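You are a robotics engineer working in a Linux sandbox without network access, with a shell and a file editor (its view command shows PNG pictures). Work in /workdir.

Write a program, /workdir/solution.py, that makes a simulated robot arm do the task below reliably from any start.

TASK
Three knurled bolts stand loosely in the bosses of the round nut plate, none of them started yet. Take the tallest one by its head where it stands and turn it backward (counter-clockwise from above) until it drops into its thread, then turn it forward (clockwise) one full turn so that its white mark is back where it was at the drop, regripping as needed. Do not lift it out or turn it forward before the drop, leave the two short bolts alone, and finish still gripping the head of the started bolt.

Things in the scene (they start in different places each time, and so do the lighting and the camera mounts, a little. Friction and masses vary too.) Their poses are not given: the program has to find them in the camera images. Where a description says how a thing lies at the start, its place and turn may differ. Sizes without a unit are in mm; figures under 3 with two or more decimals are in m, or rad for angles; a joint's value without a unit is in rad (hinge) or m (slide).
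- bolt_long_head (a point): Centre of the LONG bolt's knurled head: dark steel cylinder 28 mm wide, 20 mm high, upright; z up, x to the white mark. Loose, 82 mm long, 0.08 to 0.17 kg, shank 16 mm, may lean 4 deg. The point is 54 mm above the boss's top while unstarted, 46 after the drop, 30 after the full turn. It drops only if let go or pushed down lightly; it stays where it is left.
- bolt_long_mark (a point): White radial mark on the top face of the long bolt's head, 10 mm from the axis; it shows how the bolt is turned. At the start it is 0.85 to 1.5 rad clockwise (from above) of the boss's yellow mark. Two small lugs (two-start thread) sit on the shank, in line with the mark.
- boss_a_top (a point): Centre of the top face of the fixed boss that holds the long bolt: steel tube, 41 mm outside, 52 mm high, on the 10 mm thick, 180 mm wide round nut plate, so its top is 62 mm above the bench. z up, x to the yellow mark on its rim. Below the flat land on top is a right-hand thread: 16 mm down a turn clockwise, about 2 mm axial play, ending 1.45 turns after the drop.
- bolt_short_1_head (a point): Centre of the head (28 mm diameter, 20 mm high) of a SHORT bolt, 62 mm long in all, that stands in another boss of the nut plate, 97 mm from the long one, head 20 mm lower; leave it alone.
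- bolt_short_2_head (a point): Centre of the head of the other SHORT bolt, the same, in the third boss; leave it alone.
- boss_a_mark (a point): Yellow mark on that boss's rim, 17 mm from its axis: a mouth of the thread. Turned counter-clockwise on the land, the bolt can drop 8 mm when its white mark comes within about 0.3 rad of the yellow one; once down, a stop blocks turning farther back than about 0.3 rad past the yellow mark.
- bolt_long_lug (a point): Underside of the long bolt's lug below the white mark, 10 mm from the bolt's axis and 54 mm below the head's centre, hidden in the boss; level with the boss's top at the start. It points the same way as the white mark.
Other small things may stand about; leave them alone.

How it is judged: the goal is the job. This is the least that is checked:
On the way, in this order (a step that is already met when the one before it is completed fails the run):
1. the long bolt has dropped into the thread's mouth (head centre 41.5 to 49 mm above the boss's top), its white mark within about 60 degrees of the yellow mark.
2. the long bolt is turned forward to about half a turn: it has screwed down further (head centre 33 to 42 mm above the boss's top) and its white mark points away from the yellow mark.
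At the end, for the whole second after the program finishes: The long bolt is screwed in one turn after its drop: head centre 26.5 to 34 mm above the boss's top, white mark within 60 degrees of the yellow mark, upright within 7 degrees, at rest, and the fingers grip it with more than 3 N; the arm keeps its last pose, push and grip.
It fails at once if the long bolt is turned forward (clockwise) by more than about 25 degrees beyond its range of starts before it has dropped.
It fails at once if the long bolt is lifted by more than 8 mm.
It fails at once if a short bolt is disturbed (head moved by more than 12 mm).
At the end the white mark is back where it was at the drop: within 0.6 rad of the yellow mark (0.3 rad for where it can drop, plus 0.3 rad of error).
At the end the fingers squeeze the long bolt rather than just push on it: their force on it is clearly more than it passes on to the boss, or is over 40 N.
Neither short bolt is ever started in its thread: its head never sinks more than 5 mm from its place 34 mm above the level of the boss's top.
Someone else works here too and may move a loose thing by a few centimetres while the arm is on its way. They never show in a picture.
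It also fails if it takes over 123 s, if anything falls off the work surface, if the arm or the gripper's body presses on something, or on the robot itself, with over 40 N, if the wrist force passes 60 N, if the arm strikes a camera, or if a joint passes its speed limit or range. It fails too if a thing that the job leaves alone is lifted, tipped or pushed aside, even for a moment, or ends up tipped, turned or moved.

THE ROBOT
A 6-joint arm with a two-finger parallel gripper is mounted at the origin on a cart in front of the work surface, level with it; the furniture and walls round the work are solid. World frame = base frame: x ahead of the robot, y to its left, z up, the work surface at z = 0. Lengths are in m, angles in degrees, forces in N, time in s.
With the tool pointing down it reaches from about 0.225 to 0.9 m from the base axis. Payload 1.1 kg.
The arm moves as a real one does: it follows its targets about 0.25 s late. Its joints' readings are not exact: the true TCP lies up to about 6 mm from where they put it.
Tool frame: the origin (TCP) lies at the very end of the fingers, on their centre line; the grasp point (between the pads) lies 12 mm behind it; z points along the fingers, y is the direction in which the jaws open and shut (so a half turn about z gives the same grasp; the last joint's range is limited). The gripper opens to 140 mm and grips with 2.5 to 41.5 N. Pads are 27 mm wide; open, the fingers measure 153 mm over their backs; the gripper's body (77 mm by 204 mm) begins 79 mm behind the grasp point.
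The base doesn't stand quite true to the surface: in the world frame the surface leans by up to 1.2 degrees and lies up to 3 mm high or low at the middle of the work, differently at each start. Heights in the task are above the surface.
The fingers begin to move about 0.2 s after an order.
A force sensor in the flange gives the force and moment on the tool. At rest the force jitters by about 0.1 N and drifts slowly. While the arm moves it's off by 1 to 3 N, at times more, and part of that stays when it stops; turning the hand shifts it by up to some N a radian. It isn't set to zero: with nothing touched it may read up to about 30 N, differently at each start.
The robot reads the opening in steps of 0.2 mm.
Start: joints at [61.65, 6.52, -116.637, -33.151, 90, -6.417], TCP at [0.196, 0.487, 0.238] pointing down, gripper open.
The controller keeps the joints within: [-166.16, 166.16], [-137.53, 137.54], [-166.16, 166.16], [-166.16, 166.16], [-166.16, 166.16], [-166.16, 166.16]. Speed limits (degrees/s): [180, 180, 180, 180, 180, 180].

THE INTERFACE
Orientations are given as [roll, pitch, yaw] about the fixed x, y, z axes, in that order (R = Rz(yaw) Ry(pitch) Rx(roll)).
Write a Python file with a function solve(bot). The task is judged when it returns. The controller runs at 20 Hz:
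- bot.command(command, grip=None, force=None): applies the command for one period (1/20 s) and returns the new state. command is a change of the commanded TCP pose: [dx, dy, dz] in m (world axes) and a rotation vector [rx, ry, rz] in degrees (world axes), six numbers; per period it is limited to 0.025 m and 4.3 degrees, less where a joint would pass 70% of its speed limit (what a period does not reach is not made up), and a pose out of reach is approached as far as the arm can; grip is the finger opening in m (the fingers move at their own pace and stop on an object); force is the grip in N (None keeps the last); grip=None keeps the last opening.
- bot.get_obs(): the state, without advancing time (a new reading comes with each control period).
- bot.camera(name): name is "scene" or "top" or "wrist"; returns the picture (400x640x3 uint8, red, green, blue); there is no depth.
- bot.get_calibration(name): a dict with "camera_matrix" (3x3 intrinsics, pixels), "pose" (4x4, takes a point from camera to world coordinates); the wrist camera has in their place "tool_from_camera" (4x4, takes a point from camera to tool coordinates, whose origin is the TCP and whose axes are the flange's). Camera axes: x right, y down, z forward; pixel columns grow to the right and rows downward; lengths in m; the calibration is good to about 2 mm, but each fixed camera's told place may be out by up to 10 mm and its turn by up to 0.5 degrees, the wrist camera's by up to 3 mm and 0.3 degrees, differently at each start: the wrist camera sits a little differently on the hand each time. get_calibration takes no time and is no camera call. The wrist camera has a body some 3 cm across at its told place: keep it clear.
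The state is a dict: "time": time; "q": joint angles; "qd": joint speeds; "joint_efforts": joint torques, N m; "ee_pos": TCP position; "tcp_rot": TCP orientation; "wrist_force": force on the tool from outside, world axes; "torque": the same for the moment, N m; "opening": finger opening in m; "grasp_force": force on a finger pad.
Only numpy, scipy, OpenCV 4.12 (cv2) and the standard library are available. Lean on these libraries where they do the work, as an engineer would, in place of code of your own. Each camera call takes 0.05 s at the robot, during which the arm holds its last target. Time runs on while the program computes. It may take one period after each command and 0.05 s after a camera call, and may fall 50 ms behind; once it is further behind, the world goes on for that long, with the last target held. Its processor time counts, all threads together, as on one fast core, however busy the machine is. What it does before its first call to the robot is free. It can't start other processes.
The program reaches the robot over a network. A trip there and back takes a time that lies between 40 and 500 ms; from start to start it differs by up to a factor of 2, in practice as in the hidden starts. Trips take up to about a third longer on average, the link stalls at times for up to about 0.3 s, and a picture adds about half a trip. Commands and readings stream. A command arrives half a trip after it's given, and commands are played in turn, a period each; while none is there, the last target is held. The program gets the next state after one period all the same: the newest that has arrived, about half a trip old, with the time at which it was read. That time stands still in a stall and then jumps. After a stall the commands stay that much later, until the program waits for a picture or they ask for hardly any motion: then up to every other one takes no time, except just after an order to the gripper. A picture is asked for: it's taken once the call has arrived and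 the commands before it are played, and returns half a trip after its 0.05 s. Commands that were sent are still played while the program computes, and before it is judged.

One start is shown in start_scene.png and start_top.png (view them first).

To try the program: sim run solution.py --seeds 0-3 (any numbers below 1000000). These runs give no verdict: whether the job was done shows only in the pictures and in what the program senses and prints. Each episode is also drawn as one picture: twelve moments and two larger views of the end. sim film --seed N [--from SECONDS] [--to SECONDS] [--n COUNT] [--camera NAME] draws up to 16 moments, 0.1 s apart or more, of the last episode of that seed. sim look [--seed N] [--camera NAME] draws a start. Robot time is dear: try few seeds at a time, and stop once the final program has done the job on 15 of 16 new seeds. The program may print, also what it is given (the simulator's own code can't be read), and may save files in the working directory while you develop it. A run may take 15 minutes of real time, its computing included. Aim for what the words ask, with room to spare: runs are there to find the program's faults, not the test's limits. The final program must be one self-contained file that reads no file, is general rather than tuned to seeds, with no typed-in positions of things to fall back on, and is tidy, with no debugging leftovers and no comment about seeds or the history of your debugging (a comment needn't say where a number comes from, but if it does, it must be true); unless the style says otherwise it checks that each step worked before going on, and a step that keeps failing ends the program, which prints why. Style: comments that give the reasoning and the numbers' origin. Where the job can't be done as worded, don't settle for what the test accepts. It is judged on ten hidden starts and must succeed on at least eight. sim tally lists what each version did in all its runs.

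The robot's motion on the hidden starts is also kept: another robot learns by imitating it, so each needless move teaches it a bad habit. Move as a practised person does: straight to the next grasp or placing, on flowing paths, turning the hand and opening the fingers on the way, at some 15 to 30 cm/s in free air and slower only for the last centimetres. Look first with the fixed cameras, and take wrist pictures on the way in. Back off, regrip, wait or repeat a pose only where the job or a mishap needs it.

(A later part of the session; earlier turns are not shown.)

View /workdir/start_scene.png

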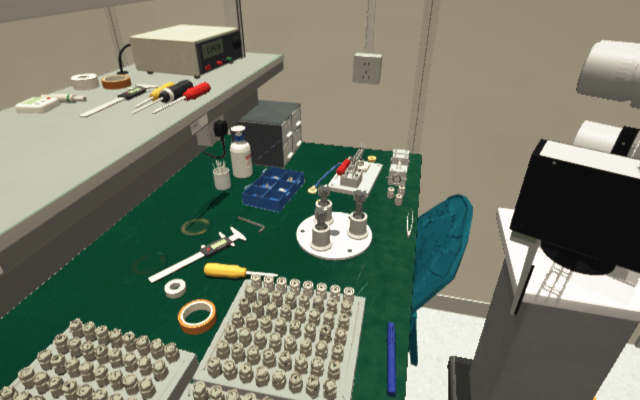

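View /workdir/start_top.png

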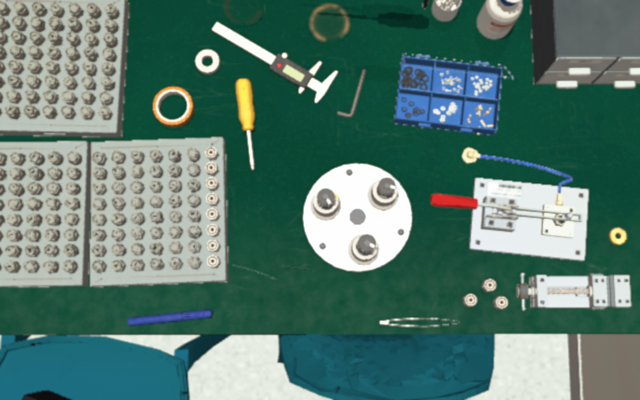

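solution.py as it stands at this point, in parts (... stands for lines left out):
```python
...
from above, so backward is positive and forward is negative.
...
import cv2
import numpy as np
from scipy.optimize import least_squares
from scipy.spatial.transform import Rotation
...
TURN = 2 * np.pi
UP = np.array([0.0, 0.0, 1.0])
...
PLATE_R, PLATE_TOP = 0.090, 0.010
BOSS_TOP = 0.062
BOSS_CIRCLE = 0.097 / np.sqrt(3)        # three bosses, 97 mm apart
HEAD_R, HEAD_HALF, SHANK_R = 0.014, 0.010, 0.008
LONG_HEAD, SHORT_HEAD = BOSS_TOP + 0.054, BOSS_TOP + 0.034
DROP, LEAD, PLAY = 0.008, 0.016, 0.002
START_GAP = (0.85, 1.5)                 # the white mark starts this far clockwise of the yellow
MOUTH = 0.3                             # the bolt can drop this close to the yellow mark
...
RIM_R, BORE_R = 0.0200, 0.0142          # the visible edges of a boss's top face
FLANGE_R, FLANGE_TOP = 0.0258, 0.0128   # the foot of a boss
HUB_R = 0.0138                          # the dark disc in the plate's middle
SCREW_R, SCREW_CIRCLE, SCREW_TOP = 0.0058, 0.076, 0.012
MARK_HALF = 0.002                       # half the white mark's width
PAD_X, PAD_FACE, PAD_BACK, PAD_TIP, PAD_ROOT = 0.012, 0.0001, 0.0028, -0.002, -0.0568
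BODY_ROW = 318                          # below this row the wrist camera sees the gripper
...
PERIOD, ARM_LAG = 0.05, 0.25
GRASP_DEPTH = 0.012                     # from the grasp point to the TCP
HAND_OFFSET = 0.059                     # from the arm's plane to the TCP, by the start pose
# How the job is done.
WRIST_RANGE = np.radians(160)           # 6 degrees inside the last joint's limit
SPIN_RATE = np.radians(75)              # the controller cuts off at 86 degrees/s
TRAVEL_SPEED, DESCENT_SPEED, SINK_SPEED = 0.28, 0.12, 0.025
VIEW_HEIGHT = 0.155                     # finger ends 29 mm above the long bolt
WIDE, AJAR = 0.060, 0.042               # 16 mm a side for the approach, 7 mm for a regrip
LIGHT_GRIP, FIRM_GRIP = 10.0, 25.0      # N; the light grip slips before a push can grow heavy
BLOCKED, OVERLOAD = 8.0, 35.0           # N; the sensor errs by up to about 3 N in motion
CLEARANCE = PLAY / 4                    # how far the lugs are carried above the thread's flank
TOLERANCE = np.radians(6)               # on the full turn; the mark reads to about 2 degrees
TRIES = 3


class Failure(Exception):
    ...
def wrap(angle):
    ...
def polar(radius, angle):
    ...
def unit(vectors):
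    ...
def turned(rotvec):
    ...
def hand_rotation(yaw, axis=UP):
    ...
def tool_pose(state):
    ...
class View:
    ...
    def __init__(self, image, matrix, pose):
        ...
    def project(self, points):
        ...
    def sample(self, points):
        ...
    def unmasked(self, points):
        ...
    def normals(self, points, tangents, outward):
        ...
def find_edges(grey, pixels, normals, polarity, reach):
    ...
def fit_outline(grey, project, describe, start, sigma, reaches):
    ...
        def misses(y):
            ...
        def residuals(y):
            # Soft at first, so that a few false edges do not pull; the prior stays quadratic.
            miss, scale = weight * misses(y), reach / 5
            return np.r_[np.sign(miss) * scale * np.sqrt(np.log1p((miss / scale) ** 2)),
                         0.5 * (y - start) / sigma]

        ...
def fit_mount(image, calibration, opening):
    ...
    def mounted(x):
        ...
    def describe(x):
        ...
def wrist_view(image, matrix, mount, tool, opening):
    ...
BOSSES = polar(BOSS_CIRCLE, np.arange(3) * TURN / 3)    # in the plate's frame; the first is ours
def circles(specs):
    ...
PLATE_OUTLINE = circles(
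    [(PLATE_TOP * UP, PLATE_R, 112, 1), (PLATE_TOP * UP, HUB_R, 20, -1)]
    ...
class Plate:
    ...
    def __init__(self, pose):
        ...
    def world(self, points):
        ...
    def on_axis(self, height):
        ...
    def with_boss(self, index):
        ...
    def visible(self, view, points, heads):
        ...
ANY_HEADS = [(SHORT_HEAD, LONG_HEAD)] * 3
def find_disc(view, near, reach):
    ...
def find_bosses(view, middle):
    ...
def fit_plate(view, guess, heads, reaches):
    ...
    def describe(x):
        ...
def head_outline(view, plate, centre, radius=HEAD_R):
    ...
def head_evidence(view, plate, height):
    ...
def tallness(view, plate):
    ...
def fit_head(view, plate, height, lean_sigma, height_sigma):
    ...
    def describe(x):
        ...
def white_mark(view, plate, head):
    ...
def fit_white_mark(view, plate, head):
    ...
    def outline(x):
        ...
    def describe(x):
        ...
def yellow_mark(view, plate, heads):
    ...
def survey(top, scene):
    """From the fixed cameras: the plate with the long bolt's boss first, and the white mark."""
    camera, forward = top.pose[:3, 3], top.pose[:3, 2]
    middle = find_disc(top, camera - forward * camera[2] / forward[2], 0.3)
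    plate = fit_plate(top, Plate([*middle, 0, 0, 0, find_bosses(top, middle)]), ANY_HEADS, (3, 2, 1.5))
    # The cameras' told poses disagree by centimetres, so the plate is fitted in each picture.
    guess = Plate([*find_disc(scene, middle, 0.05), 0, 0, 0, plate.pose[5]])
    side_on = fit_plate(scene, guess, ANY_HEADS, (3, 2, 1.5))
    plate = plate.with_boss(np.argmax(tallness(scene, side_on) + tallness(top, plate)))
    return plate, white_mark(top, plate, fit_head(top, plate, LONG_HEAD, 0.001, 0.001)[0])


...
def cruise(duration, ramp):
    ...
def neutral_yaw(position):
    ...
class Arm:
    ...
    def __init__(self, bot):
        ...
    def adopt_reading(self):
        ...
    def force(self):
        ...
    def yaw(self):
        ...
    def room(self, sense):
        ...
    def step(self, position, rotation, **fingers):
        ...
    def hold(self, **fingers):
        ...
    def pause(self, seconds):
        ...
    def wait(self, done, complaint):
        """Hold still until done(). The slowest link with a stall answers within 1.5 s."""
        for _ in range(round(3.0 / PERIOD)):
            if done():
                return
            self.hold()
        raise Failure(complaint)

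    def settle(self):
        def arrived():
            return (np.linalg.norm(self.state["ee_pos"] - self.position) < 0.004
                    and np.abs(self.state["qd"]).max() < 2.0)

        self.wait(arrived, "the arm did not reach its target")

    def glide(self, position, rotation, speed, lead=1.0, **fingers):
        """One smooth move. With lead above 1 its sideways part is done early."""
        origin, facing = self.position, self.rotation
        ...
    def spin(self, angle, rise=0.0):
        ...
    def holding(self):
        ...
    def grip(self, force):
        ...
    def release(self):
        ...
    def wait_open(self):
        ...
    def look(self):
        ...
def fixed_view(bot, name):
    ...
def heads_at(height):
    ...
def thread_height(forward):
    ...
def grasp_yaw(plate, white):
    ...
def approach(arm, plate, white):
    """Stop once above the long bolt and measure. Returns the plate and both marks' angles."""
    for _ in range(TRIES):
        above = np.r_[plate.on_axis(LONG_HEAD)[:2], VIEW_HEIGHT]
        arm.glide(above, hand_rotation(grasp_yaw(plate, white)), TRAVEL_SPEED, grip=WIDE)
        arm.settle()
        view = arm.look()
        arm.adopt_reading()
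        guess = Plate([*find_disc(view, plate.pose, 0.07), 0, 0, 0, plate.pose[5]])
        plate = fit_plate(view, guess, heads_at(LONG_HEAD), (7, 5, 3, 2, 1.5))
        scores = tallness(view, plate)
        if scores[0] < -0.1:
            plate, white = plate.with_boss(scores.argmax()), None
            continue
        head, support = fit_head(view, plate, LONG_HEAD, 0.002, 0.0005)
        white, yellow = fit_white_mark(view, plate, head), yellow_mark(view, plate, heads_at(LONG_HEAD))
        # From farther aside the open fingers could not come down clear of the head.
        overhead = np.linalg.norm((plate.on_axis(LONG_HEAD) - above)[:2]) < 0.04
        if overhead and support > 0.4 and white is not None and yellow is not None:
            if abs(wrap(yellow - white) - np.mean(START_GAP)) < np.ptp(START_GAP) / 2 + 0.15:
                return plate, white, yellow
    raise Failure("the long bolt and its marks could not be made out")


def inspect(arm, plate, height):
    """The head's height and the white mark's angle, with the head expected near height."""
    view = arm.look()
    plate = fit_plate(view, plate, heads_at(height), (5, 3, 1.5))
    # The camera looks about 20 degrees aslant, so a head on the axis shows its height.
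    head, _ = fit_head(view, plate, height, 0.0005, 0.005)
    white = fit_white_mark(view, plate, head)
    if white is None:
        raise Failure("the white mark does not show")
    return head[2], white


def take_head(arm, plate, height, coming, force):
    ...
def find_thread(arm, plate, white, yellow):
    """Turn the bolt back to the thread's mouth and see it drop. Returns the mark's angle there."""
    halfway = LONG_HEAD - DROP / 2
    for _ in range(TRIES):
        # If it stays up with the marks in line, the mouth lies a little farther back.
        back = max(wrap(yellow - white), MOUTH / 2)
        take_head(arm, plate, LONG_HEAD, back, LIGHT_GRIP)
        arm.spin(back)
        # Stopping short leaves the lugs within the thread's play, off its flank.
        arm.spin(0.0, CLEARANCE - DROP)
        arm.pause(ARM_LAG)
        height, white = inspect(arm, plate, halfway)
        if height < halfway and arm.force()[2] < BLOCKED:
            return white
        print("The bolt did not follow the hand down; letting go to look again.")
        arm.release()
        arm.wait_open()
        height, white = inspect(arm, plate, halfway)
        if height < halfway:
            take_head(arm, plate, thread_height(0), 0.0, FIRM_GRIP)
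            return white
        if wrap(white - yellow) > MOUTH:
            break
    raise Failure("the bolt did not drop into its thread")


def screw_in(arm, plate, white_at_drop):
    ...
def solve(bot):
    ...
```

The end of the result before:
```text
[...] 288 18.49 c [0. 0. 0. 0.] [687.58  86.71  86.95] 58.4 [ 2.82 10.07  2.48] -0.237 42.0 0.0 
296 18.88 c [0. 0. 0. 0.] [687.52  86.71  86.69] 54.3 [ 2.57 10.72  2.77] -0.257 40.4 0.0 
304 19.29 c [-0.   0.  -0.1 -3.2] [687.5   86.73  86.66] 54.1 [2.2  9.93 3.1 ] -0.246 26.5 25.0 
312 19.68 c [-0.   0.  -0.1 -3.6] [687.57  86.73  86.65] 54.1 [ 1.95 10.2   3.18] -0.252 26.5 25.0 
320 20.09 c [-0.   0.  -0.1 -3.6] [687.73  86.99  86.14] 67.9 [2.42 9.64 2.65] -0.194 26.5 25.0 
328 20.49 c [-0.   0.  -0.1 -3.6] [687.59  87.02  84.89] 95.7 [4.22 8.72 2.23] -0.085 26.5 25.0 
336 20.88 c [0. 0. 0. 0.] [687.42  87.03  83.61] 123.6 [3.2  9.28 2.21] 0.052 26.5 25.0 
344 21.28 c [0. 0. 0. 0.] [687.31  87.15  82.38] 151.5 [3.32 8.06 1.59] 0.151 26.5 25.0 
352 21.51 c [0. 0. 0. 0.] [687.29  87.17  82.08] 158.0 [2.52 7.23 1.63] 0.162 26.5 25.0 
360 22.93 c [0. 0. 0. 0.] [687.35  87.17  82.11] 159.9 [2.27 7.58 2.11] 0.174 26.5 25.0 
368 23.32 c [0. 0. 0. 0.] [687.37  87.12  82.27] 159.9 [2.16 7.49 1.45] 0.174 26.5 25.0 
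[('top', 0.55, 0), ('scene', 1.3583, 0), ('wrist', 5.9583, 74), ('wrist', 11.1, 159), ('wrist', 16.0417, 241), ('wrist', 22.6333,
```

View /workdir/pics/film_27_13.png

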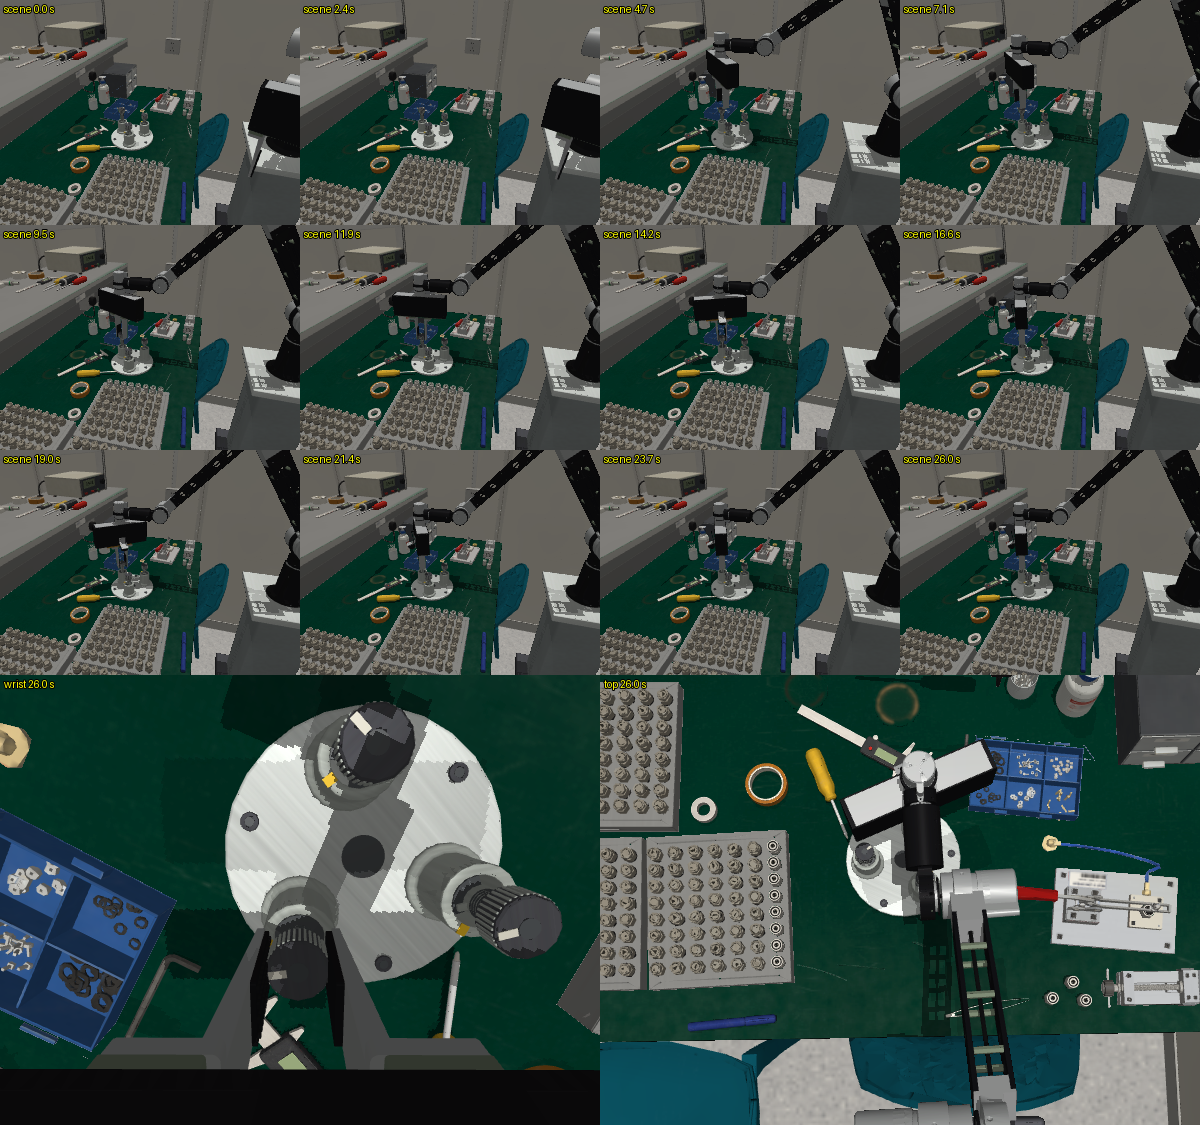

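```bash
cd /workdir; cat > t8.py <<'E'
from solution import *
import pickle,sys
np.set_printoptions(precision=2,suppress=True,linewidth=160)
L=pickle.load(open('d/r_0cbfca.pkl','rb')); W=[p for p in L['pics'] if p[0]=='wrist']; cal=L['cal']['wrist']
m=fit_mount(W[0][1],cal,W[0][2]['opening']); out=[]
p0,w=survey(*[View(p[1],L['cal'][p[0]]['camera_matrix'],L['cal'][p[0]]['pose']) for p in L['pics'][:2]])
for p in W[3:6]:
    v=wrist_view(p[1],cal['camera_matrix'],m,tool_pose(p[2]),p[2]['opening'])
    pl=fit_plate(v,Plate([*find_disc(v,p0.pose,.07),0,0,0,p0.pose[5]]),heads_at(.112),(7,5,3,2,1.5))
    im=cv2.resize(p[1][190:330,260:390,::-1],None,fx=5,fy=5,interpolation=cv2.INTER_CUBIC)
    for H,col in((.108,(0,0,255)),(.112,(0,255,0)),(.116,(255,0,0))):
        h,s=fit_head(v,pl,H,.0005,.005); print(H,(h-BOSSES[0])*1e3,s,head_evidence(v,pl,H))
        for q in v.project(head_outline(v,pl,h)[0]): cv2.circle(im,np.int32((q-[260,190]+.5)*5),2,col,-1)
    out.append(im)
cv2.imwrite('z.png',cv2.hconcat(out))
E
python3 t8.py
```

View /workdir/z.png

```text
0.108 [  0.68   0.03 109.77] 0.45454545454545453 0.18889777
0.112 [  0.52   0.07 110.65] 0.5 0.2345575
0.116 [  0.44   0.13 111.52] 0.36363636363636365 0.15338048
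0.108 [  0.3   -0.08 114.01] 1.0 0.44155028
0.112 [  0.27   0.   114.26] 1.0 0.72805303
0.116 [  0.29   0.08 114.49] 1.0 0.7739475
0.108 [ -0.1   -0.07 108.19] 1.0 0.32777283
0.112 [ -0.13  -0.01 108.72] 1.0 0.15151516
0.116 [  0.   0. 116.] 0.0 0.0
```

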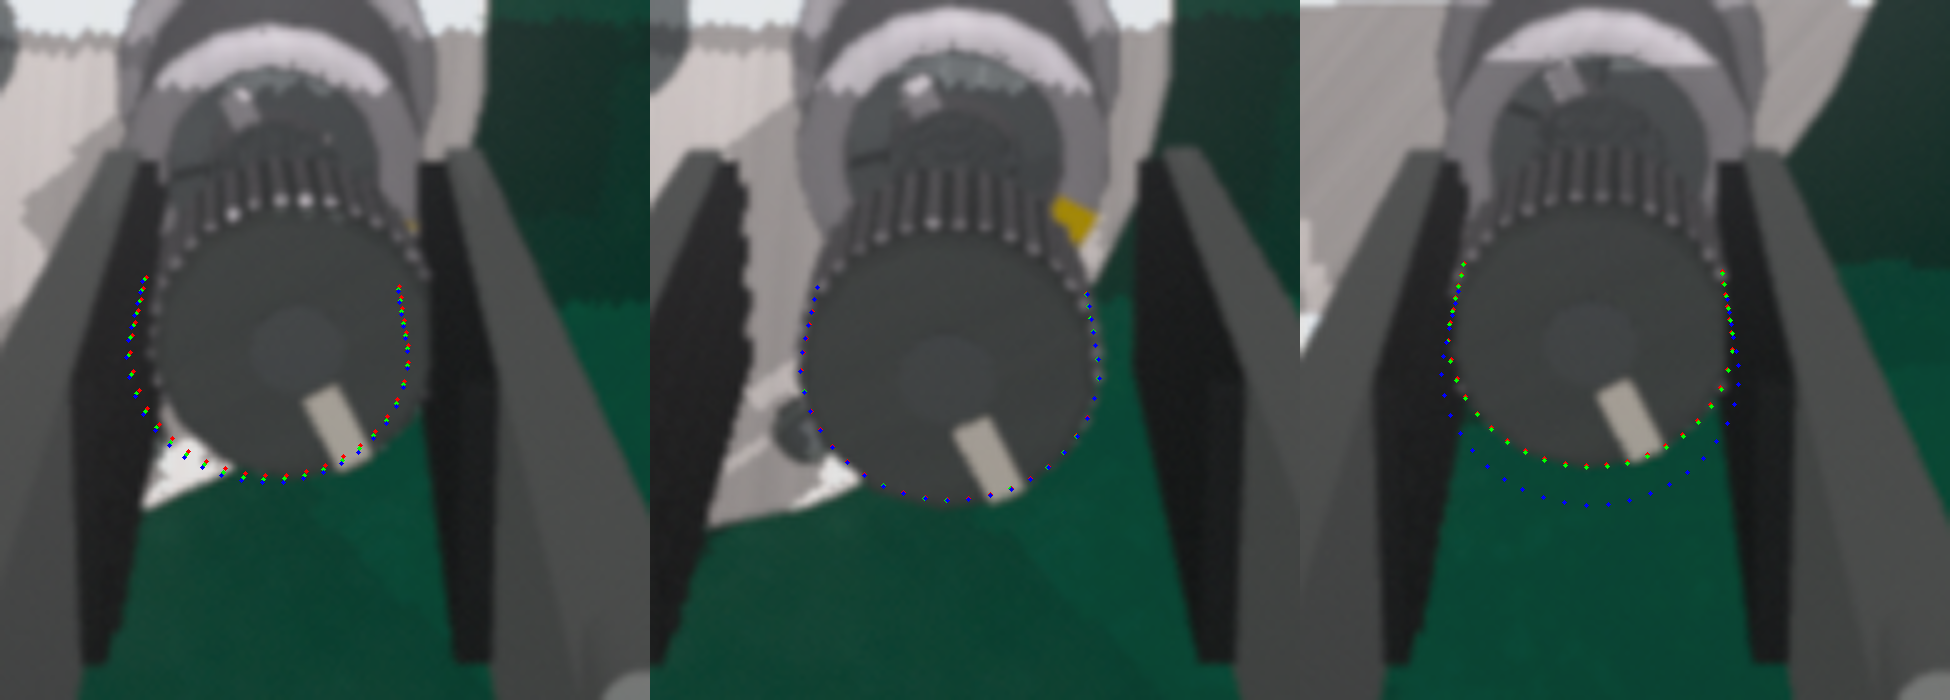

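```bash
cd /workdir; python3 - <<'E'
s=open('solution.py').read()
def rep(a,b):
    global s
    assert s.count(a)==1,a
    s=s.replace(a,b)
rep("BLOCKED, OVERLOAD = 8.0, 35.0           # N; the sensor errs by up to about 3 N in motion",
    "BLOCKED, OVERLOAD = 5.0, 35.0           # N; above the sensor's 3 N error, below the 60 N limit")
rep("# Soft at first, so that a few false edges do not pull; the prior stays quadratic.","# A Cauchy loss keeps a few false edges from pulling; the prior stays quadratic.")
rep("disagree by centimetres, so the plate is fitted in each picture.","can disagree by 2 cm, so the plate is fitted in each picture.")
rep('''        if scores[0] < -0.1:
''','''        if scores[0] < -0.2:            # a short bolt stands here after all
''')
rep('''        view = arm.look()
        arm.adopt_reading()
''','''        view = arm.look()
        arm.wait(lambda: arm.slower_than(0.5), "the arm did not come to rest")
        arm.adopt_reading()
''')
rep('''    def settle(self):
        def arrived():
            return (np.linalg.norm(self.state["ee_pos"] - self.position) < 0.004
                    and np.abs(self.state["qd"]).max() < 2.0)
''','''    def slower_than(self, degrees_per_second):
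        return np.abs(self.state["qd"]).max() < degrees_per_second

    def settle(self):
        """Wait until the arm has nearly arrived; it finishes while a picture is asked for."""
        def arrived():
            return np.linalg.norm(self.state["ee_pos"] - self.position) < 0.004 and self.slower_than(2.0)
''')
rep('''        if height < halfway and arm.force()[2] < BLOCKED:
''','''        # A bolt that stays up either pushes back or slides up between the pads.
        if height < halfway and arm.force()[2] < BLOCKED:
''')
rep('''        """Hold still until done(). The slowest link with a stall answers within 1.5 s."""''','''        """Hold still until done(), for 3 s at most: twice the slowest trip with a stall and lag."""''')
open('solution.py','w').write(s)
E
cat solution.py; sim run solution.py --seeds 100-103
```

```text
"""Start the long bolt in its boss: turn it back until it drops, then one turn forward.

The fixed cameras find the plate and the long bolt. One wrist picture on the way in gives
the boss's axis and both marks; the finger pads in that picture correct the camera's mount.
The hand then turns about the boss's axis and sinks with the thread. The last joint spans
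less than a turn, so the forward turn takes two strokes with one regrip.

Lengths are in m and angles in rad. Angles about the boss's axis count counter-clockwise
from above, so backward is positive and forward is negative.
"""
import cv2
import numpy as np
from scipy.optimize import least_squares
from scipy.spatial.transform import Rotation

cv2.setNumThreads(1)

TURN = 2 * np.pi
UP = np.array([0.0, 0.0, 1.0])

# The parts, from the task's description. Heights are above the bench.
PLATE_R, PLATE_TOP = 0.090, 0.010
BOSS_TOP = 0.062
BOSS_CIRCLE = 0.097 / np.sqrt(3)        # three bosses, 97 mm apart
HEAD_R, HEAD_HALF, SHANK_R = 0.014, 0.010, 0.008
LONG_HEAD, SHORT_HEAD = BOSS_TOP + 0.054, BOSS_TOP + 0.034
DROP, LEAD, PLAY = 0.008, 0.016, 0.002
START_GAP = (0.85, 1.5)                 # the white mark starts this far clockwise of the yellow
MOUTH = 0.3                             # the bolt can drop this close to the yellow mark

# Details that the description leaves out, measured in wrist pictures.
RIM_R, BORE_R = 0.0200, 0.0142          # the visible edges of a boss's top face
FLANGE_R, FLANGE_TOP = 0.0258, 0.0128   # the foot of a boss
HUB_R = 0.0138                          # the dark disc in the plate's middle
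SCREW_R, SCREW_CIRCLE, SCREW_TOP = 0.0058, 0.076, 0.012
MARK_HALF = 0.002                       # half the white mark's width
PAD_X, PAD_FACE, PAD_BACK, PAD_TIP, PAD_ROOT = 0.012, 0.0001, 0.0028, -0.002, -0.0568
BODY_ROW = 318                          # below this row the wrist camera sees the gripper

# The robot.
PERIOD, ARM_LAG = 0.05, 0.25
GRASP_DEPTH = 0.012                     # from the grasp point to the TCP
HAND_OFFSET = 0.059                     # from the arm's plane to the TCP, by the start pose

# How the job is done.
WRIST_RANGE = np.radians(160)           # 6 degrees inside the last joint's limit
SPIN_RATE = np.radians(75)              # the controller cuts off at 86 degrees/s
TRAVEL_SPEED, DESCENT_SPEED, SINK_SPEED = 0.28, 0.12, 0.025
VIEW_HEIGHT = 0.155                     # finger ends 29 mm above the long bolt
WIDE, AJAR = 0.060, 0.042               # 16 mm a side for the approach, 7 mm for a regrip
LIGHT_GRIP, FIRM_GRIP = 10.0, 25.0      # N; the light grip slips before a push can grow heavy
BLOCKED, OVERLOAD = 5.0, 35.0           # N; above the sensor's 3 N error, below the 60 N limit
CLEARANCE = PLAY / 4                    # how far the lugs are carried above the thread's flank
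TOLERANCE = np.radians(6)               # on the full turn; the mark reads to about 2 degrees
TRIES = 3


class Failure(Exception):
    """A step did not work and the job cannot go on."""


def wrap(angle):
    return (angle + np.pi) % TURN - np.pi


def polar(radius, angle):
    return np.stack(np.broadcast_arrays(radius * np.cos(angle), radius * np.sin(angle), 0.0), -1)


def unit(vectors):
    return vectors / np.linalg.norm(vectors, axis=-1, keepdims=True)


def turned(rotvec):
    return Rotation.from_rotvec(rotvec).as_matrix()


def hand_rotation(yaw, axis=UP):
    """The tool pointing down along axis, with its camera side towards yaw."""
    y = unit(np.cross(-axis, polar(1.0, yaw)))
    return np.column_stack([np.cross(y, -axis), y, -axis])


def tool_pose(state):
    pose = np.eye(4)
    pose[:3, :3] = Rotation.from_euler("xyz", state["tcp_rot"], degrees=True).as_matrix()
    pose[:3, 3] = state["ee_pos"]
    return pose


# ------------------------------------------------------------------------------------ vision

class View:
    """A picture with its camera's pose, and a mask of where the robot's own hand shows."""

    def __init__(self, image, matrix, pose):
        self.image = np.asarray(image, np.float32)
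        self.matrix, self.pose = np.asarray(matrix), np.asarray(pose)
        self.mask = np.zeros(self.image.shape[:2], np.uint8)

    def project(self, points):
        local = (points - self.pose[:3, 3]) @ self.pose[:3, :3]
        return local[..., :2] / local[..., 2:] * np.diag(self.matrix)[:2] + self.matrix[:2, 2]

    def sample(self, points):
        """Colours at a grid of world points."""
        return cv2.remap(self.image, self.project(points).astype(np.float32), None, cv2.INTER_LINEAR)

    def unmasked(self, points):
        pixels = self.project(points)[None].astype(np.float32)
        return cv2.remap(self.mask, pixels, None, cv2.INTER_NEAREST, borderValue=1)[0] == 0

    def normals(self, points, tangents, outward):
        """Unit normals in the picture of an outline that runs along tangents."""
        pixels = self.project(points)
        along = self.project(points + 1e-4 * tangents) - pixels
        normals = unit(along[:, ::-1] * [1, -1])
        side = ((self.project(points + 1e-4 * outward) - pixels) * normals).sum(1)
        return normals * np.where(side < 0, -1, 1)[:, None]


def find_edges(grey, pixels, normals, polarity, reach):
    """The best edge within reach pixels along each normal: its offset and its contrast.

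    Polarity is 1 where the inside is brighter, -1 where it is darker and 0 for either.
    """
    steps = np.arange(-reach - 1, reach + 1.01, 0.5)
    grid = (pixels[:, None] + steps[:, None] * normals[:, None]).astype(np.float32)
    profile = cv2.remap(grey, grid, None, cv2.INTER_CUBIC)
    slope = profile[:, :-2] - profile[:, 2:]
    slope = np.where(polarity[:, None] == 0, np.abs(slope), slope * polarity[:, None])
    before, here, after, steps = slope[:, :-2], slope[:, 1:-1], slope[:, 2:], steps[2:-2]
    peaks = np.where((here >= before) & (here > after) & (here > 4), here, 0)
    # Shadow edges are often the strongest, so nearness counts for more than contrast.
    best = np.arange(len(pixels)), (np.sqrt(peaks) * np.exp(-(steps / reach) ** 2)).argmax(1)
    bend = np.minimum(before[best] - 2 * here[best] + after[best], -1e-6)
    shift = np.clip(0.25 * (before[best] - after[best]) / bend, -0.25, 0.25)
    return steps[best[1]] + shift, peaks[best]


def fit_outline(grey, project, describe, start, sigma, reaches):
    """Fit a model's outline to a picture's edges, with a prior of sigma about start.

    project(x) gives the outline's pixels and describe(x) their normals, polarity and
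    visibility. Returns x and the share of the visible outline that lies on an edge.
    """
    x = start
    for reach in reaches:
        pixels = project(x)
        normals, polarity, visible = describe(x)
        offset, contrast = find_edges(grey, pixels, normals, polarity, reach)
        found = pixels + offset[:, None] * normals
        weight = visible * np.minimum(contrast / 20, 1)

        def misses(y):
            return ((project(y) - found) * normals).sum(1)

        def residuals(y):
            # A Cauchy loss keeps a few false edges from pulling; the prior stays quadratic.
            miss, scale = weight * misses(y), reach / 5
            return np.r_[np.sign(miss) * scale * np.sqrt(np.log1p((miss / scale) ** 2)),
                         0.5 * (y - start) / sigma]

        x = least_squares(residuals, x, x_scale=sigma, max_nfev=6).x
    return x, np.sum((weight > 0) & (np.abs(misses(x)) < 1)) / max(visible.sum(), 1)


def fit_mount(image, calibration, opening):
    """The wrist camera's pose on the hand, corrected from where the dark finger pads show.

    The told mount is up to 3 mm out, which would make the hand circle round the bolt.
    """
    matrix, told = calibration["camera_matrix"], np.asarray(calibration["tool_from_camera"])
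    corners = np.array([[PAD_X, PAD_FACE, PAD_TIP], [PAD_X, PAD_BACK, PAD_TIP],
                        [PAD_X, PAD_BACK, PAD_ROOT], [-PAD_X, PAD_BACK, PAD_ROOT],
                        [-PAD_X, PAD_FACE, PAD_ROOT], [-PAD_X, PAD_FACE, PAD_TIP]]) + [0, opening / 2, 0]
    sides = np.roll(corners, -1, 0) - corners
    places = [(i, u) for i, n in enumerate((1, 14, 12, 1, 14, 10)) for u in (np.arange(n) + 1) / (n + 1)]
    points = np.array([corners[i] + u * sides[i] for i, u in places])
    tangents = np.array([sides[i] for i, _ in places])
    points, tangents, outward = (np.r_[a, a * [1, -1, 1]]
                                 for a in (points, tangents, points - corners.mean(0)))
    view = View(image, matrix, told)

    def mounted(x):
        view.pose = told.copy()
        view.pose[:3, :3] = turned(x[3:]) @ told[:3, :3]
        view.pose[:3, 3] += x[:3]
        return view

    def describe(x):
        return mounted(x).normals(points, tangents, outward), -np.ones(len(points)), np.ones(len(points))

    x, support = fit_outline(view.image.max(2), lambda x: mounted(x).project(points), describe,
                             np.zeros(6), np.repeat([0.002, 0.001], 3), (9, 5, 3, 2))
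    if support < 0.5:
        raise Failure("the finger pads do not show in the wrist picture")
    return mounted(x).pose


def wrist_view(image, matrix, mount, tool, opening):
    """The wrist picture with the gripper's body and its tapering fingers masked out."""
    view = View(image, matrix, mount)
    view.mask[BODY_ROW:] = 1
    for side in (-1, 1):
        finger = [(across, side * (opening / 2 + out), along) for across in (-0.017, 0.017)
                  for out, along in ((-0.002, 0.003), (0.011, 0.003), (-0.002, -0.08), (0.035, -0.08))]
        cv2.fillConvexPoly(view.mask, cv2.convexHull(np.int32(view.project(np.array(finger)))), 1)
    view.pose = tool @ mount
    return view


BOSSES = polar(BOSS_CIRCLE, np.arange(3) * TURN / 3)    # in the plate's frame; the first is ours


def circles(specs):
    """Points, outward directions and polarity for (centre, radius, count, polarity) circles."""
    outward = [polar(1.0, np.arange(n) * TURN / n) for _, _, n, _ in specs]
    points = [centre + radius * out for (centre, radius, _, _), out in zip(specs, outward)]
    return np.vstack(points), np.vstack(outward), np.concatenate([[p] * n for _, _, n, p in specs])


PLATE_OUTLINE = circles(
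    [(PLATE_TOP * UP, PLATE_R, 112, 1), (PLATE_TOP * UP, HUB_R, 20, -1)]
    + [(-SCREW_CIRCLE * unit(boss) + SCREW_TOP * UP, SCREW_R, 10, -1) for boss in BOSSES]
    + [(boss + height * UP, radius, count, polarity) for boss in BOSSES
       for height, radius, count, polarity in ((FLANGE_TOP, FLANGE_R, 36, -1), (BOSS_TOP, RIM_R, 36, 0),
                                               (BOSS_TOP, BORE_R, 24, -1))])


class Plate:
    """The nut plate's pose: x, y, z, two tilts, and the direction of our boss from its middle."""

    def __init__(self, pose):
        self.pose = np.array(pose, float)
        self.rotation = turned([*self.pose[3:5], 0]) @ turned(self.pose[5] * UP)
        self.axis = self.rotation[:, 2]

    def world(self, points):
        return points @ self.rotation.T + self.pose[:3]

    def on_axis(self, height):
        return self.world(BOSSES[0] + height * UP)

    def with_boss(self, index):
        return Plate(self.pose + np.r_[np.zeros(5), index * TURN / 3])

    def visible(self, view, points, heads):
        """Which points (plate frame) no boss, bolt or finger hides. Heads are height ranges."""
        rays = (view.pose[:3, 3] - self.pose[:3]) @ self.rotation - points
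        seen = view.unmasked(self.world(points))
        for boss, (low, high) in zip(BOSSES, heads):
            nearest = ((boss - points) * rays)[:, :2].sum(1) / (rays[:, :2] ** 2).sum(1)
            for radius, bottom, top in ((RIM_R - 3e-4, PLATE_TOP, BOSS_TOP - 5e-4),
                                        (SHANK_R + 0.002, BOSS_TOP, low),
                                        (HEAD_R + 0.001, low - HEAD_HALF, high + HEAD_HALF - 5e-4)):
                enter, leave = (np.array([[bottom], [top]]) - points[:, 2]) / rays[:, 2]
                closest = points + np.clip(nearest, np.maximum(enter, 0), leave)[:, None] * rays
                seen &= (leave <= 0) | (np.linalg.norm((closest - boss)[:, :2], axis=1) > radius)
        return seen


ANY_HEADS = [(SHORT_HEAD, LONG_HEAD)] * 3


def find_disc(view, near, reach):
    """The middle of the plate within reach of near: a colourless disc on the green bench."""
    cell, margin = 0.002, 52
    span = np.arange(-round(reach / cell) - margin, round(reach / cell) + margin + 1) * cell
    grid = np.stack(np.broadcast_arrays(near[0] + span[:, None], near[1] + span, PLATE_TOP), -1)
    colour = view.sample(grid)
    # A ratio of channels is the same in light and in shadow.
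    pale = np.clip((colour[..., 0] / (colour[..., 1] + 5) - 0.55) / 0.3, 0, 1)
    radius = np.hypot(*np.mgrid[-margin:margin + 1, -margin:margin + 1]) * cell
    inside, outside = (np.abs(radius - PLATE_R + side) < 0.0045 for side in (0.0055, -0.0055))
    ring = inside / inside.sum() - outside / outside.sum()
    core = np.s_[margin:-margin, margin:-margin]
    score = cv2.filter2D(pale, -1, ring.astype(np.float32))[core]
    if score.max() < 0.3:
        raise Failure("the nut plate is not in the picture")
    return grid[core][np.unravel_index(score.argmax(), score.shape)][:2]


def find_bosses(view, middle):
    """The direction of one boss from the plate's middle: the plate is darkest where they stand."""
    angles = np.radians(np.arange(0, 120, 2))
    patch = circles([(SHORT_HEAD * UP, radius, 12, 0) for radius in (0.004, 0.008, 0.012)])[0]
    heads = (BOSSES[:, None] + patch).reshape(-1, 3)
    grid = np.array([Plate([*middle, 0, 0, 0, angle]).world(heads) for angle in angles])
    return angles[view.sample(grid)[..., 1].mean(1).argmin()]


def fit_plate(view, guess, heads, reaches):
    points, outward, polarity = PLATE_OUTLINE

    def describe(x):
        plate = Plate(x)
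        out = outward @ plate.rotation.T
        normals = view.normals(plate.world(points), np.cross(plate.axis, out), out)
        return normals, polarity, plate.visible(view, points, heads)

    # The red channel has the most contrast against the green bench.
    x, support = fit_outline(view.image[..., 0].copy(), lambda x: view.project(Plate(x).world(points)),
                             describe, guess.pose, np.array([0.03, 0.03, 0.015, 0.02, 0.02, 0.3]), reaches)
    if support < 0.5:
        raise Failure("the nut plate's outline does not match the picture")
    return Plate(x)


def head_outline(view, plate, centre, radius=HEAD_R):
    """The silhouette of a head (centre in the plate's frame): world points and their normals."""
    eye = (view.pose[:3, 3] - plate.pose[:3]) @ plate.rotation
    away = np.arctan2(*(centre - eye)[1::-1])
    arc, flanks = np.linspace(-1.5, 1.5, 21), np.repeat([-np.pi / 2, np.pi / 2], 6)
    out = polar(1.0, away + np.r_[arc, flanks])
    heights = np.r_[np.ones(len(arc)), np.tile(np.linspace(-0.8, 0.8, 6), 2)] * HEAD_HALF
    tangents = np.r_[np.cross(UP, out[:len(arc)]), np.tile(UP, (len(flanks), 1))]
< truncated lines 318-380 >
...tion @ polar(1.0, x[0] + turn) for turn in (0, np.pi / 2))
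        return view.normals(outline(x), along, sides[:, None] * across), np.ones(16), np.ones(16)

    x, _ = fit_outline(view.image.mean(2), lambda x: view.project(outline(x)), describe,
                       np.array([angle, 0, 0, MARK_HALF]), np.array([0.3, 0.0015, 0.0015, 0.001]), (2, 1.5))
    return x[0]


def yellow_mark(view, plate, heads):
    """The yellow mark's angle in the plate's frame, or None unless the whole mark shows."""
    angles = np.radians(np.arange(360))
    rim = BOSSES[0] + BOSS_TOP * UP + polar(np.linspace(0.0155, 0.0185, 4), angles[:, None])
    colour = view.sample(plate.world(rim))
    yellow = ((colour[..., :2].min(2) - colour[..., 2]) / (colour.max(2) + 10)).mean(1)
    if yellow.max() < 0.4:
        return None
    offsets = wrap(angles - angles[yellow.argmax()])
    weights = np.maximum(yellow - yellow.max() / 2, 0) * (np.abs(offsets) < 0.5)
    if not plate.visible(view, rim[weights > 0, 2], heads).all():
        return None
    return angles[yellow.argmax()] + np.average(offsets, weights=weights)


def survey(top, scene):
    """From the fixed cameras: the plate with the long bolt's boss first, and the white mark."""
    camera, forward = top.pose[:3, 3], top.pose[:3, 2]
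    middle = find_disc(top, camera - forward * camera[2] / forward[2], 0.3)
    plate = fit_plate(top, Plate([*middle, 0, 0, 0, find_bosses(top, middle)]), ANY_HEADS, (3, 2, 1.5))
    # The cameras' told poses can disagree by 2 cm, so the plate is fitted in each picture.
    guess = Plate([*find_disc(scene, middle, 0.05), 0, 0, 0, plate.pose[5]])
    side_on = fit_plate(scene, guess, ANY_HEADS, (3, 2, 1.5))
    plate = plate.with_boss(np.argmax(tallness(scene, side_on) + tallness(top, plate)))
    return plate, white_mark(top, plate, fit_head(top, plate, LONG_HEAD, 0.001, 0.001)[0])


# ------------------------------------------------------------------------------------ motion

def cruise(duration, ramp):
    """Progress per period at a steady rate between smooth ramps; it takes duration + ramp."""
    flat = np.ones(max(int(np.ceil(duration / PERIOD)), 1))
    rate = np.convolve(flat, np.hanning(round(ramp / PERIOD) + 2)[1:-1])
    return np.cumsum(rate) / rate.sum()


def neutral_yaw(position):
    """The hand's yaw there with the last joint at zero; the joint's angle is this less the yaw."""
    x, y, _ = position
    return np.arctan2(y, x) - np.arcsin(HAND_OFFSET / np.hypot(x, y))


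class Arm:
    """Keeps the commanded pose, since the robot takes changes of it and answers late."""

    def __init__(self, bot):
        self.bot = bot
        self.mount = None
        self.state = bot.get_obs()
        self.adopt_reading()

    def adopt_reading(self):
        """At rest and in free air: the reading is the commanded pose and the force is zero."""
        pose = tool_pose(self.state)
        self.position, self.rotation = pose[:3, 3], pose[:3, :3]
        self.zero = np.array(self.state["wrist_force"])

    def force(self):
        """The contact force. Turning the hand shifts its sideways part by several N."""
        return self.state["wrist_force"] - self.zero

    def yaw(self):
        return np.arctan2(self.rotation[1, 0], self.rotation[0, 0])

    def room(self, sense):
        """How far the hand can still turn backward (sense 1) or forward (sense -1)."""
        return WRIST_RANGE + sense * wrap(neutral_yaw(self.position) - self.yaw())

    def step(self, position, rotation, **fingers):
        turn = Rotation.from_matrix(rotation @ self.rotation.T).as_rotvec(degrees=True)
        self.state = self.bot.command([*(position - self.position), *turn], **fingers)
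        self.position, self.rotation = position, rotation
        if np.linalg.norm(self.force()) > OVERLOAD:
            self.bot.command([0] * 6, grip=WIDE)
            raise Failure("the force on the hand passed %.0f N, so it let go" % OVERLOAD)

    def hold(self, **fingers):
        self.step(self.position, self.rotation, **fingers)

    def pause(self, seconds):
        for _ in range(round(seconds / PERIOD)):
            self.hold()

    def wait(self, done, complaint):
        """Hold still until done(), for 3 s at most: twice the slowest trip with a stall and lag."""
        for _ in range(round(3.0 / PERIOD)):
            if done():
                return
            self.hold()
        raise Failure(complaint)

    def slower_than(self, degrees_per_second):
        return np.abs(self.state["qd"]).max() < degrees_per_second

    def settle(self):
        """Wait until the arm has nearly arrived; it finishes while a picture is asked for."""
        def arrived():
            return np.linalg.norm(self.state["ee_pos"] - self.position) < 0.004 and self.slower_than(2.0)

        self.wait(arrived, "the arm did not reach its target")

    def glide(self, position, rotation, speed, lead=1.0, **fingers):
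        """One smooth move. With lead above 1 its sideways part is done early."""
        origin, facing = self.position, self.rotation
        shift = position - origin
        turn = Rotation.from_matrix(rotation @ facing.T).as_rotvec()
        duration = max(np.linalg.norm(shift) / speed, np.linalg.norm(turn) / SPIN_RATE)
        for u in cruise(duration, 0.6):
            sideways = 1 - max(1 - u, 0) ** lead
            self.step(origin + shift * [sideways, sideways, u], turned(u * turn) @ facing, **fingers)
            fingers = {}

    def spin(self, angle, rise=0.0):
        """Turn about the tool's own axis, rising along it in proportion."""
        axis, origin, facing = -self.rotation[:, 2], self.position, self.rotation
        for u in cruise(max(abs(angle) / SPIN_RATE, abs(rise) / SINK_SPEED), 0.4):
            self.step(origin + u * rise * axis, turned(u * angle * axis) @ facing)

    def holding(self):
        return abs(self.state["opening"] - 2 * HEAD_R) < 0.004 and self.state["grasp_force"] > 3

    def grip(self, force):
        self.pause(ARM_LAG)
        self.hold(grip=0.0, force=force)
        self.wait(self.holding, "the fingers did not close on the bolt's head")

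    def release(self):
        self.pause(ARM_LAG)
        self.hold(grip=AJAR)

    def wait_open(self):
        self.wait(lambda: self.state["opening"] > 2 * HEAD_R + 0.004, "the fingers did not open")

    def look(self):
        """A wrist picture. It is taken before fingers that were just given an order have moved."""
        opening, calibration = self.state["opening"], self.bot.get_calibration("wrist")
        image = self.bot.camera("wrist")
        self.state = self.bot.get_obs()
        if self.mount is None:
            self.mount = fit_mount(image, calibration, opening)
        return wrist_view(image, calibration["camera_matrix"], self.mount, tool_pose(self.state), opening)


# --------------------------------------------------------------------------------------- job

def fixed_view(bot, name):
    calibration = bot.get_calibration(name)
    return View(bot.camera(name), calibration["camera_matrix"], calibration["pose"])


def heads_at(height):
    return [(height, height), (SHORT_HEAD, SHORT_HEAD), (SHORT_HEAD, SHORT_HEAD)]


def thread_height(forward):
    """The head's height after turning this far forward from the drop."""
    return LONG_HEAD - DROP - LEAD * forward / TURN


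def grasp_yaw(plate, white):
    """The hand's yaw for the first grip.

    It leaves just room for the longest backward turn, so that the first forward stroke is
    long and the regrip short, unless the head would then hide the yellow mark from the camera.
    """
    yaw = neutral_yaw(plate.on_axis(0)) + WRIST_RANGE - START_GAP[1] - 0.1
    if white is None:
        return yaw
    yellow = wrap(plate.pose[5] + white + np.mean(START_GAP))
    return min(yaw, yellow + 1.5)


def approach(arm, plate, white):
    """Stop once above the long bolt and measure. Returns the plate and both marks' angles."""
    for _ in range(TRIES):
        above = np.r_[plate.on_axis(LONG_HEAD)[:2], VIEW_HEIGHT]
        arm.glide(above, hand_rotation(grasp_yaw(plate, white)), TRAVEL_SPEED, grip=WIDE)
        arm.settle()
        view = arm.look()
        arm.wait(lambda: arm.slower_than(0.5), "the arm did not come to rest")
        arm.adopt_reading()
        guess = Plate([*find_disc(view, plate.pose, 0.07), 0, 0, 0, plate.pose[5]])
        plate = fit_plate(view, guess, heads_at(LONG_HEAD), (7, 5, 3, 2, 1.5))
        scores = tallness(view, plate)
        if scores[0] < -0.2:            # a short bolt stands here after all
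            plate, white = plate.with_boss(scores.argmax()), None
            continue
        head, support = fit_head(view, plate, LONG_HEAD, 0.002, 0.0005)
        white, yellow = fit_white_mark(view, plate, head), yellow_mark(view, plate, heads_at(LONG_HEAD))
        # From farther aside the open fingers could not come down clear of the head.
        overhead = np.linalg.norm((plate.on_axis(LONG_HEAD) - above)[:2]) < 0.04
        if overhead and support > 0.4 and white is not None and yellow is not None:
            if abs(wrap(yellow - white) - np.mean(START_GAP)) < np.ptp(START_GAP) / 2 + 0.15:
                return plate, white, yellow
    raise Failure("the long bolt and its marks could not be made out")


def inspect(arm, plate, height):
    """The head's height and the white mark's angle, with the head expected near height."""
    view = arm.look()
    plate = fit_plate(view, plate, heads_at(height), (5, 3, 1.5))
    # The camera looks about 20 degrees aslant, so a head on the axis shows its height.
    head, _ = fit_head(view, plate, height, 0.0005, 0.005)
    white = fit_white_mark(view, plate, head)
    if white is None:
        raise Failure("the white mark does not show")
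    return head[2], white


def take_head(arm, plate, height, coming, force):
    """Grip the head at this height, first unwinding the hand if the coming turn needs it."""
    sense = np.sign(coming)
    unwind = abs(coming) - arm.room(sense)
    rise = (plate.on_axis(height - GRASP_DEPTH) - arm.position) @ plate.axis
    if unwind > 0 or abs(rise) > PLAY:
        arm.wait_open()
        arm.spin(-sense * max(unwind, 0), rise)
    arm.grip(force)


def find_thread(arm, plate, white, yellow):
    """Turn the bolt back to the thread's mouth and see it drop. Returns the mark's angle there."""
    halfway = LONG_HEAD - DROP / 2
    for _ in range(TRIES):
        # If it stays up with the marks in line, the mouth lies a little farther back.
        back = max(wrap(yellow - white), MOUTH / 2)
        take_head(arm, plate, LONG_HEAD, back, LIGHT_GRIP)
        arm.spin(back)
        # Stopping short leaves the lugs within the thread's play, off its flank.
        arm.spin(0.0, CLEARANCE - DROP)
        arm.pause(ARM_LAG)
        height, white = inspect(arm, plate, halfway)
        # A bolt that stays up either pushes back or slides up between the pads.
        if height < halfway and arm.force()[2] < BLOCKED:
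            return white
        print("The bolt did not follow the hand down; letting go to look again.")
        arm.release()
        arm.wait_open()
        height, white = inspect(arm, plate, halfway)
        if height < halfway:
            take_head(arm, plate, thread_height(0), 0.0, FIRM_GRIP)
            return white
        if wrap(white - yellow) > MOUTH:
            break
    raise Failure("the bolt did not drop into its thread")


def screw_in(arm, plate, white_at_drop):
    """One turn forward from the drop, each stroke checked against the white mark."""
    forward = 0.0
    arm.hold(grip=0.0, force=FIRM_GRIP)
    for _ in range(2 + TRIES):
        stroke = min(TURN - forward, arm.room(-1))
        # A bolt that was let go lies on the flank, and is eased off it again.
        arm.spin(-stroke, -LEAD * stroke / TURN + (CLEARANCE if forward else 0.0))
        forward += stroke
        last = forward > TURN - TOLERANCE
        if last:
            arm.settle()
        else:
            arm.release()
        height, white = inspect(arm, plate, thread_height(forward))
        slip = wrap(white - white_at_drop + forward)
        if abs(height - thread_height(forward - slip)) > LEAD / 2:
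            raise Failure("the bolt is not following its thread")
        forward -= slip
        if last and forward > TURN - TOLERANCE:
            if not arm.holding():
                raise Failure("the grip on the bolt was lost")
            return forward, height
        if last:
            arm.release()
        take_head(arm, plate, thread_height(forward), forward - TURN, FIRM_GRIP)
    raise Failure("the bolt keeps slipping in the fingers")


def solve(bot):
    try:
        arm = Arm(bot)
        plate, white = survey(fixed_view(bot, "top"), fixed_view(bot, "scene"))
        plate, white, yellow = approach(arm, plate, white)
        arm.glide(plate.on_axis(LONG_HEAD - GRASP_DEPTH), hand_rotation(arm.yaw(), plate.axis),
                  DESCENT_SPEED, lead=2.5)
        white = find_thread(arm, plate, white, yellow)
        forward, height = screw_in(arm, plate, white)
        print("Done: turned %.0f degrees from the drop, mark %+.0f degrees from the yellow one, "
              "head %.1f mm above the boss, grip %.0f N."
              % (np.degrees(forward), np.degrees(wrap(white - forward - yellow)),
                 1000 * (height - BOSS_TOP), arm.state["grasp_force"]))
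    except Failure as failure:
        print("Stopped:", failure)
seed 100: ran (24.69 s, 0.24 s of it while the program computed)
  peaks (forces smoothed over 0.04 s; joint_speed as a share of its limit): {'wrist_N': 1.05, 'joint_speed': 0.42}
  printed:
    Done: turned 360 degrees from the drop, mark -2 degrees from the yellow one, head 30.0 mm above the boss, grip 25 N.
seed 101: ran (20.53 s, 0.08 s of it while the program computed)
  peaks (forces smoothed over 0.04 s; joint_speed as a share of its limit): {'wrist_N': 3.36, 'joint_speed': 0.42}
  printed:
    Done: turned 359 degrees from the drop, mark +1 degrees from the yellow one, head 30.1 mm above the boss, grip 25 N.
seed 102: ran (21.89 s, 0.07 s of it while the program computed)
  peaks (forces smoothed over 0.04 s; joint_speed as a share of its limit): {'wrist_N': 3.57, 'joint_speed': 0.42}
  printed:
    Done: turned 359 degrees from the drop, mark +0 degrees from the yellow one, head 30.4 mm above the boss, grip 25 N.
seed 103: ran (23.51 s, 0.08 s of it while the program computed)
  peaks (forces smoothed over 0.04 s; joint_speed as a share of its limit): {'wrist_N': 4.73, 'joint_speed': 0.42}
  printed:
    Done: turned 360 degrees from the drop, mark -1 degrees from the yellow one, head 30.8 mm above the boss, grip 25 N.
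seed 100 drawn, picture: /workdir/pics/film_33_100.png
seed 101 drawn, picture: /workdir/pics/film_33_101.png
seed 102 drawn, picture: /workdir/pics/film_33_102.png
seed 103 drawn, picture: /workdir/pics/film_33_103.png
4 run
```

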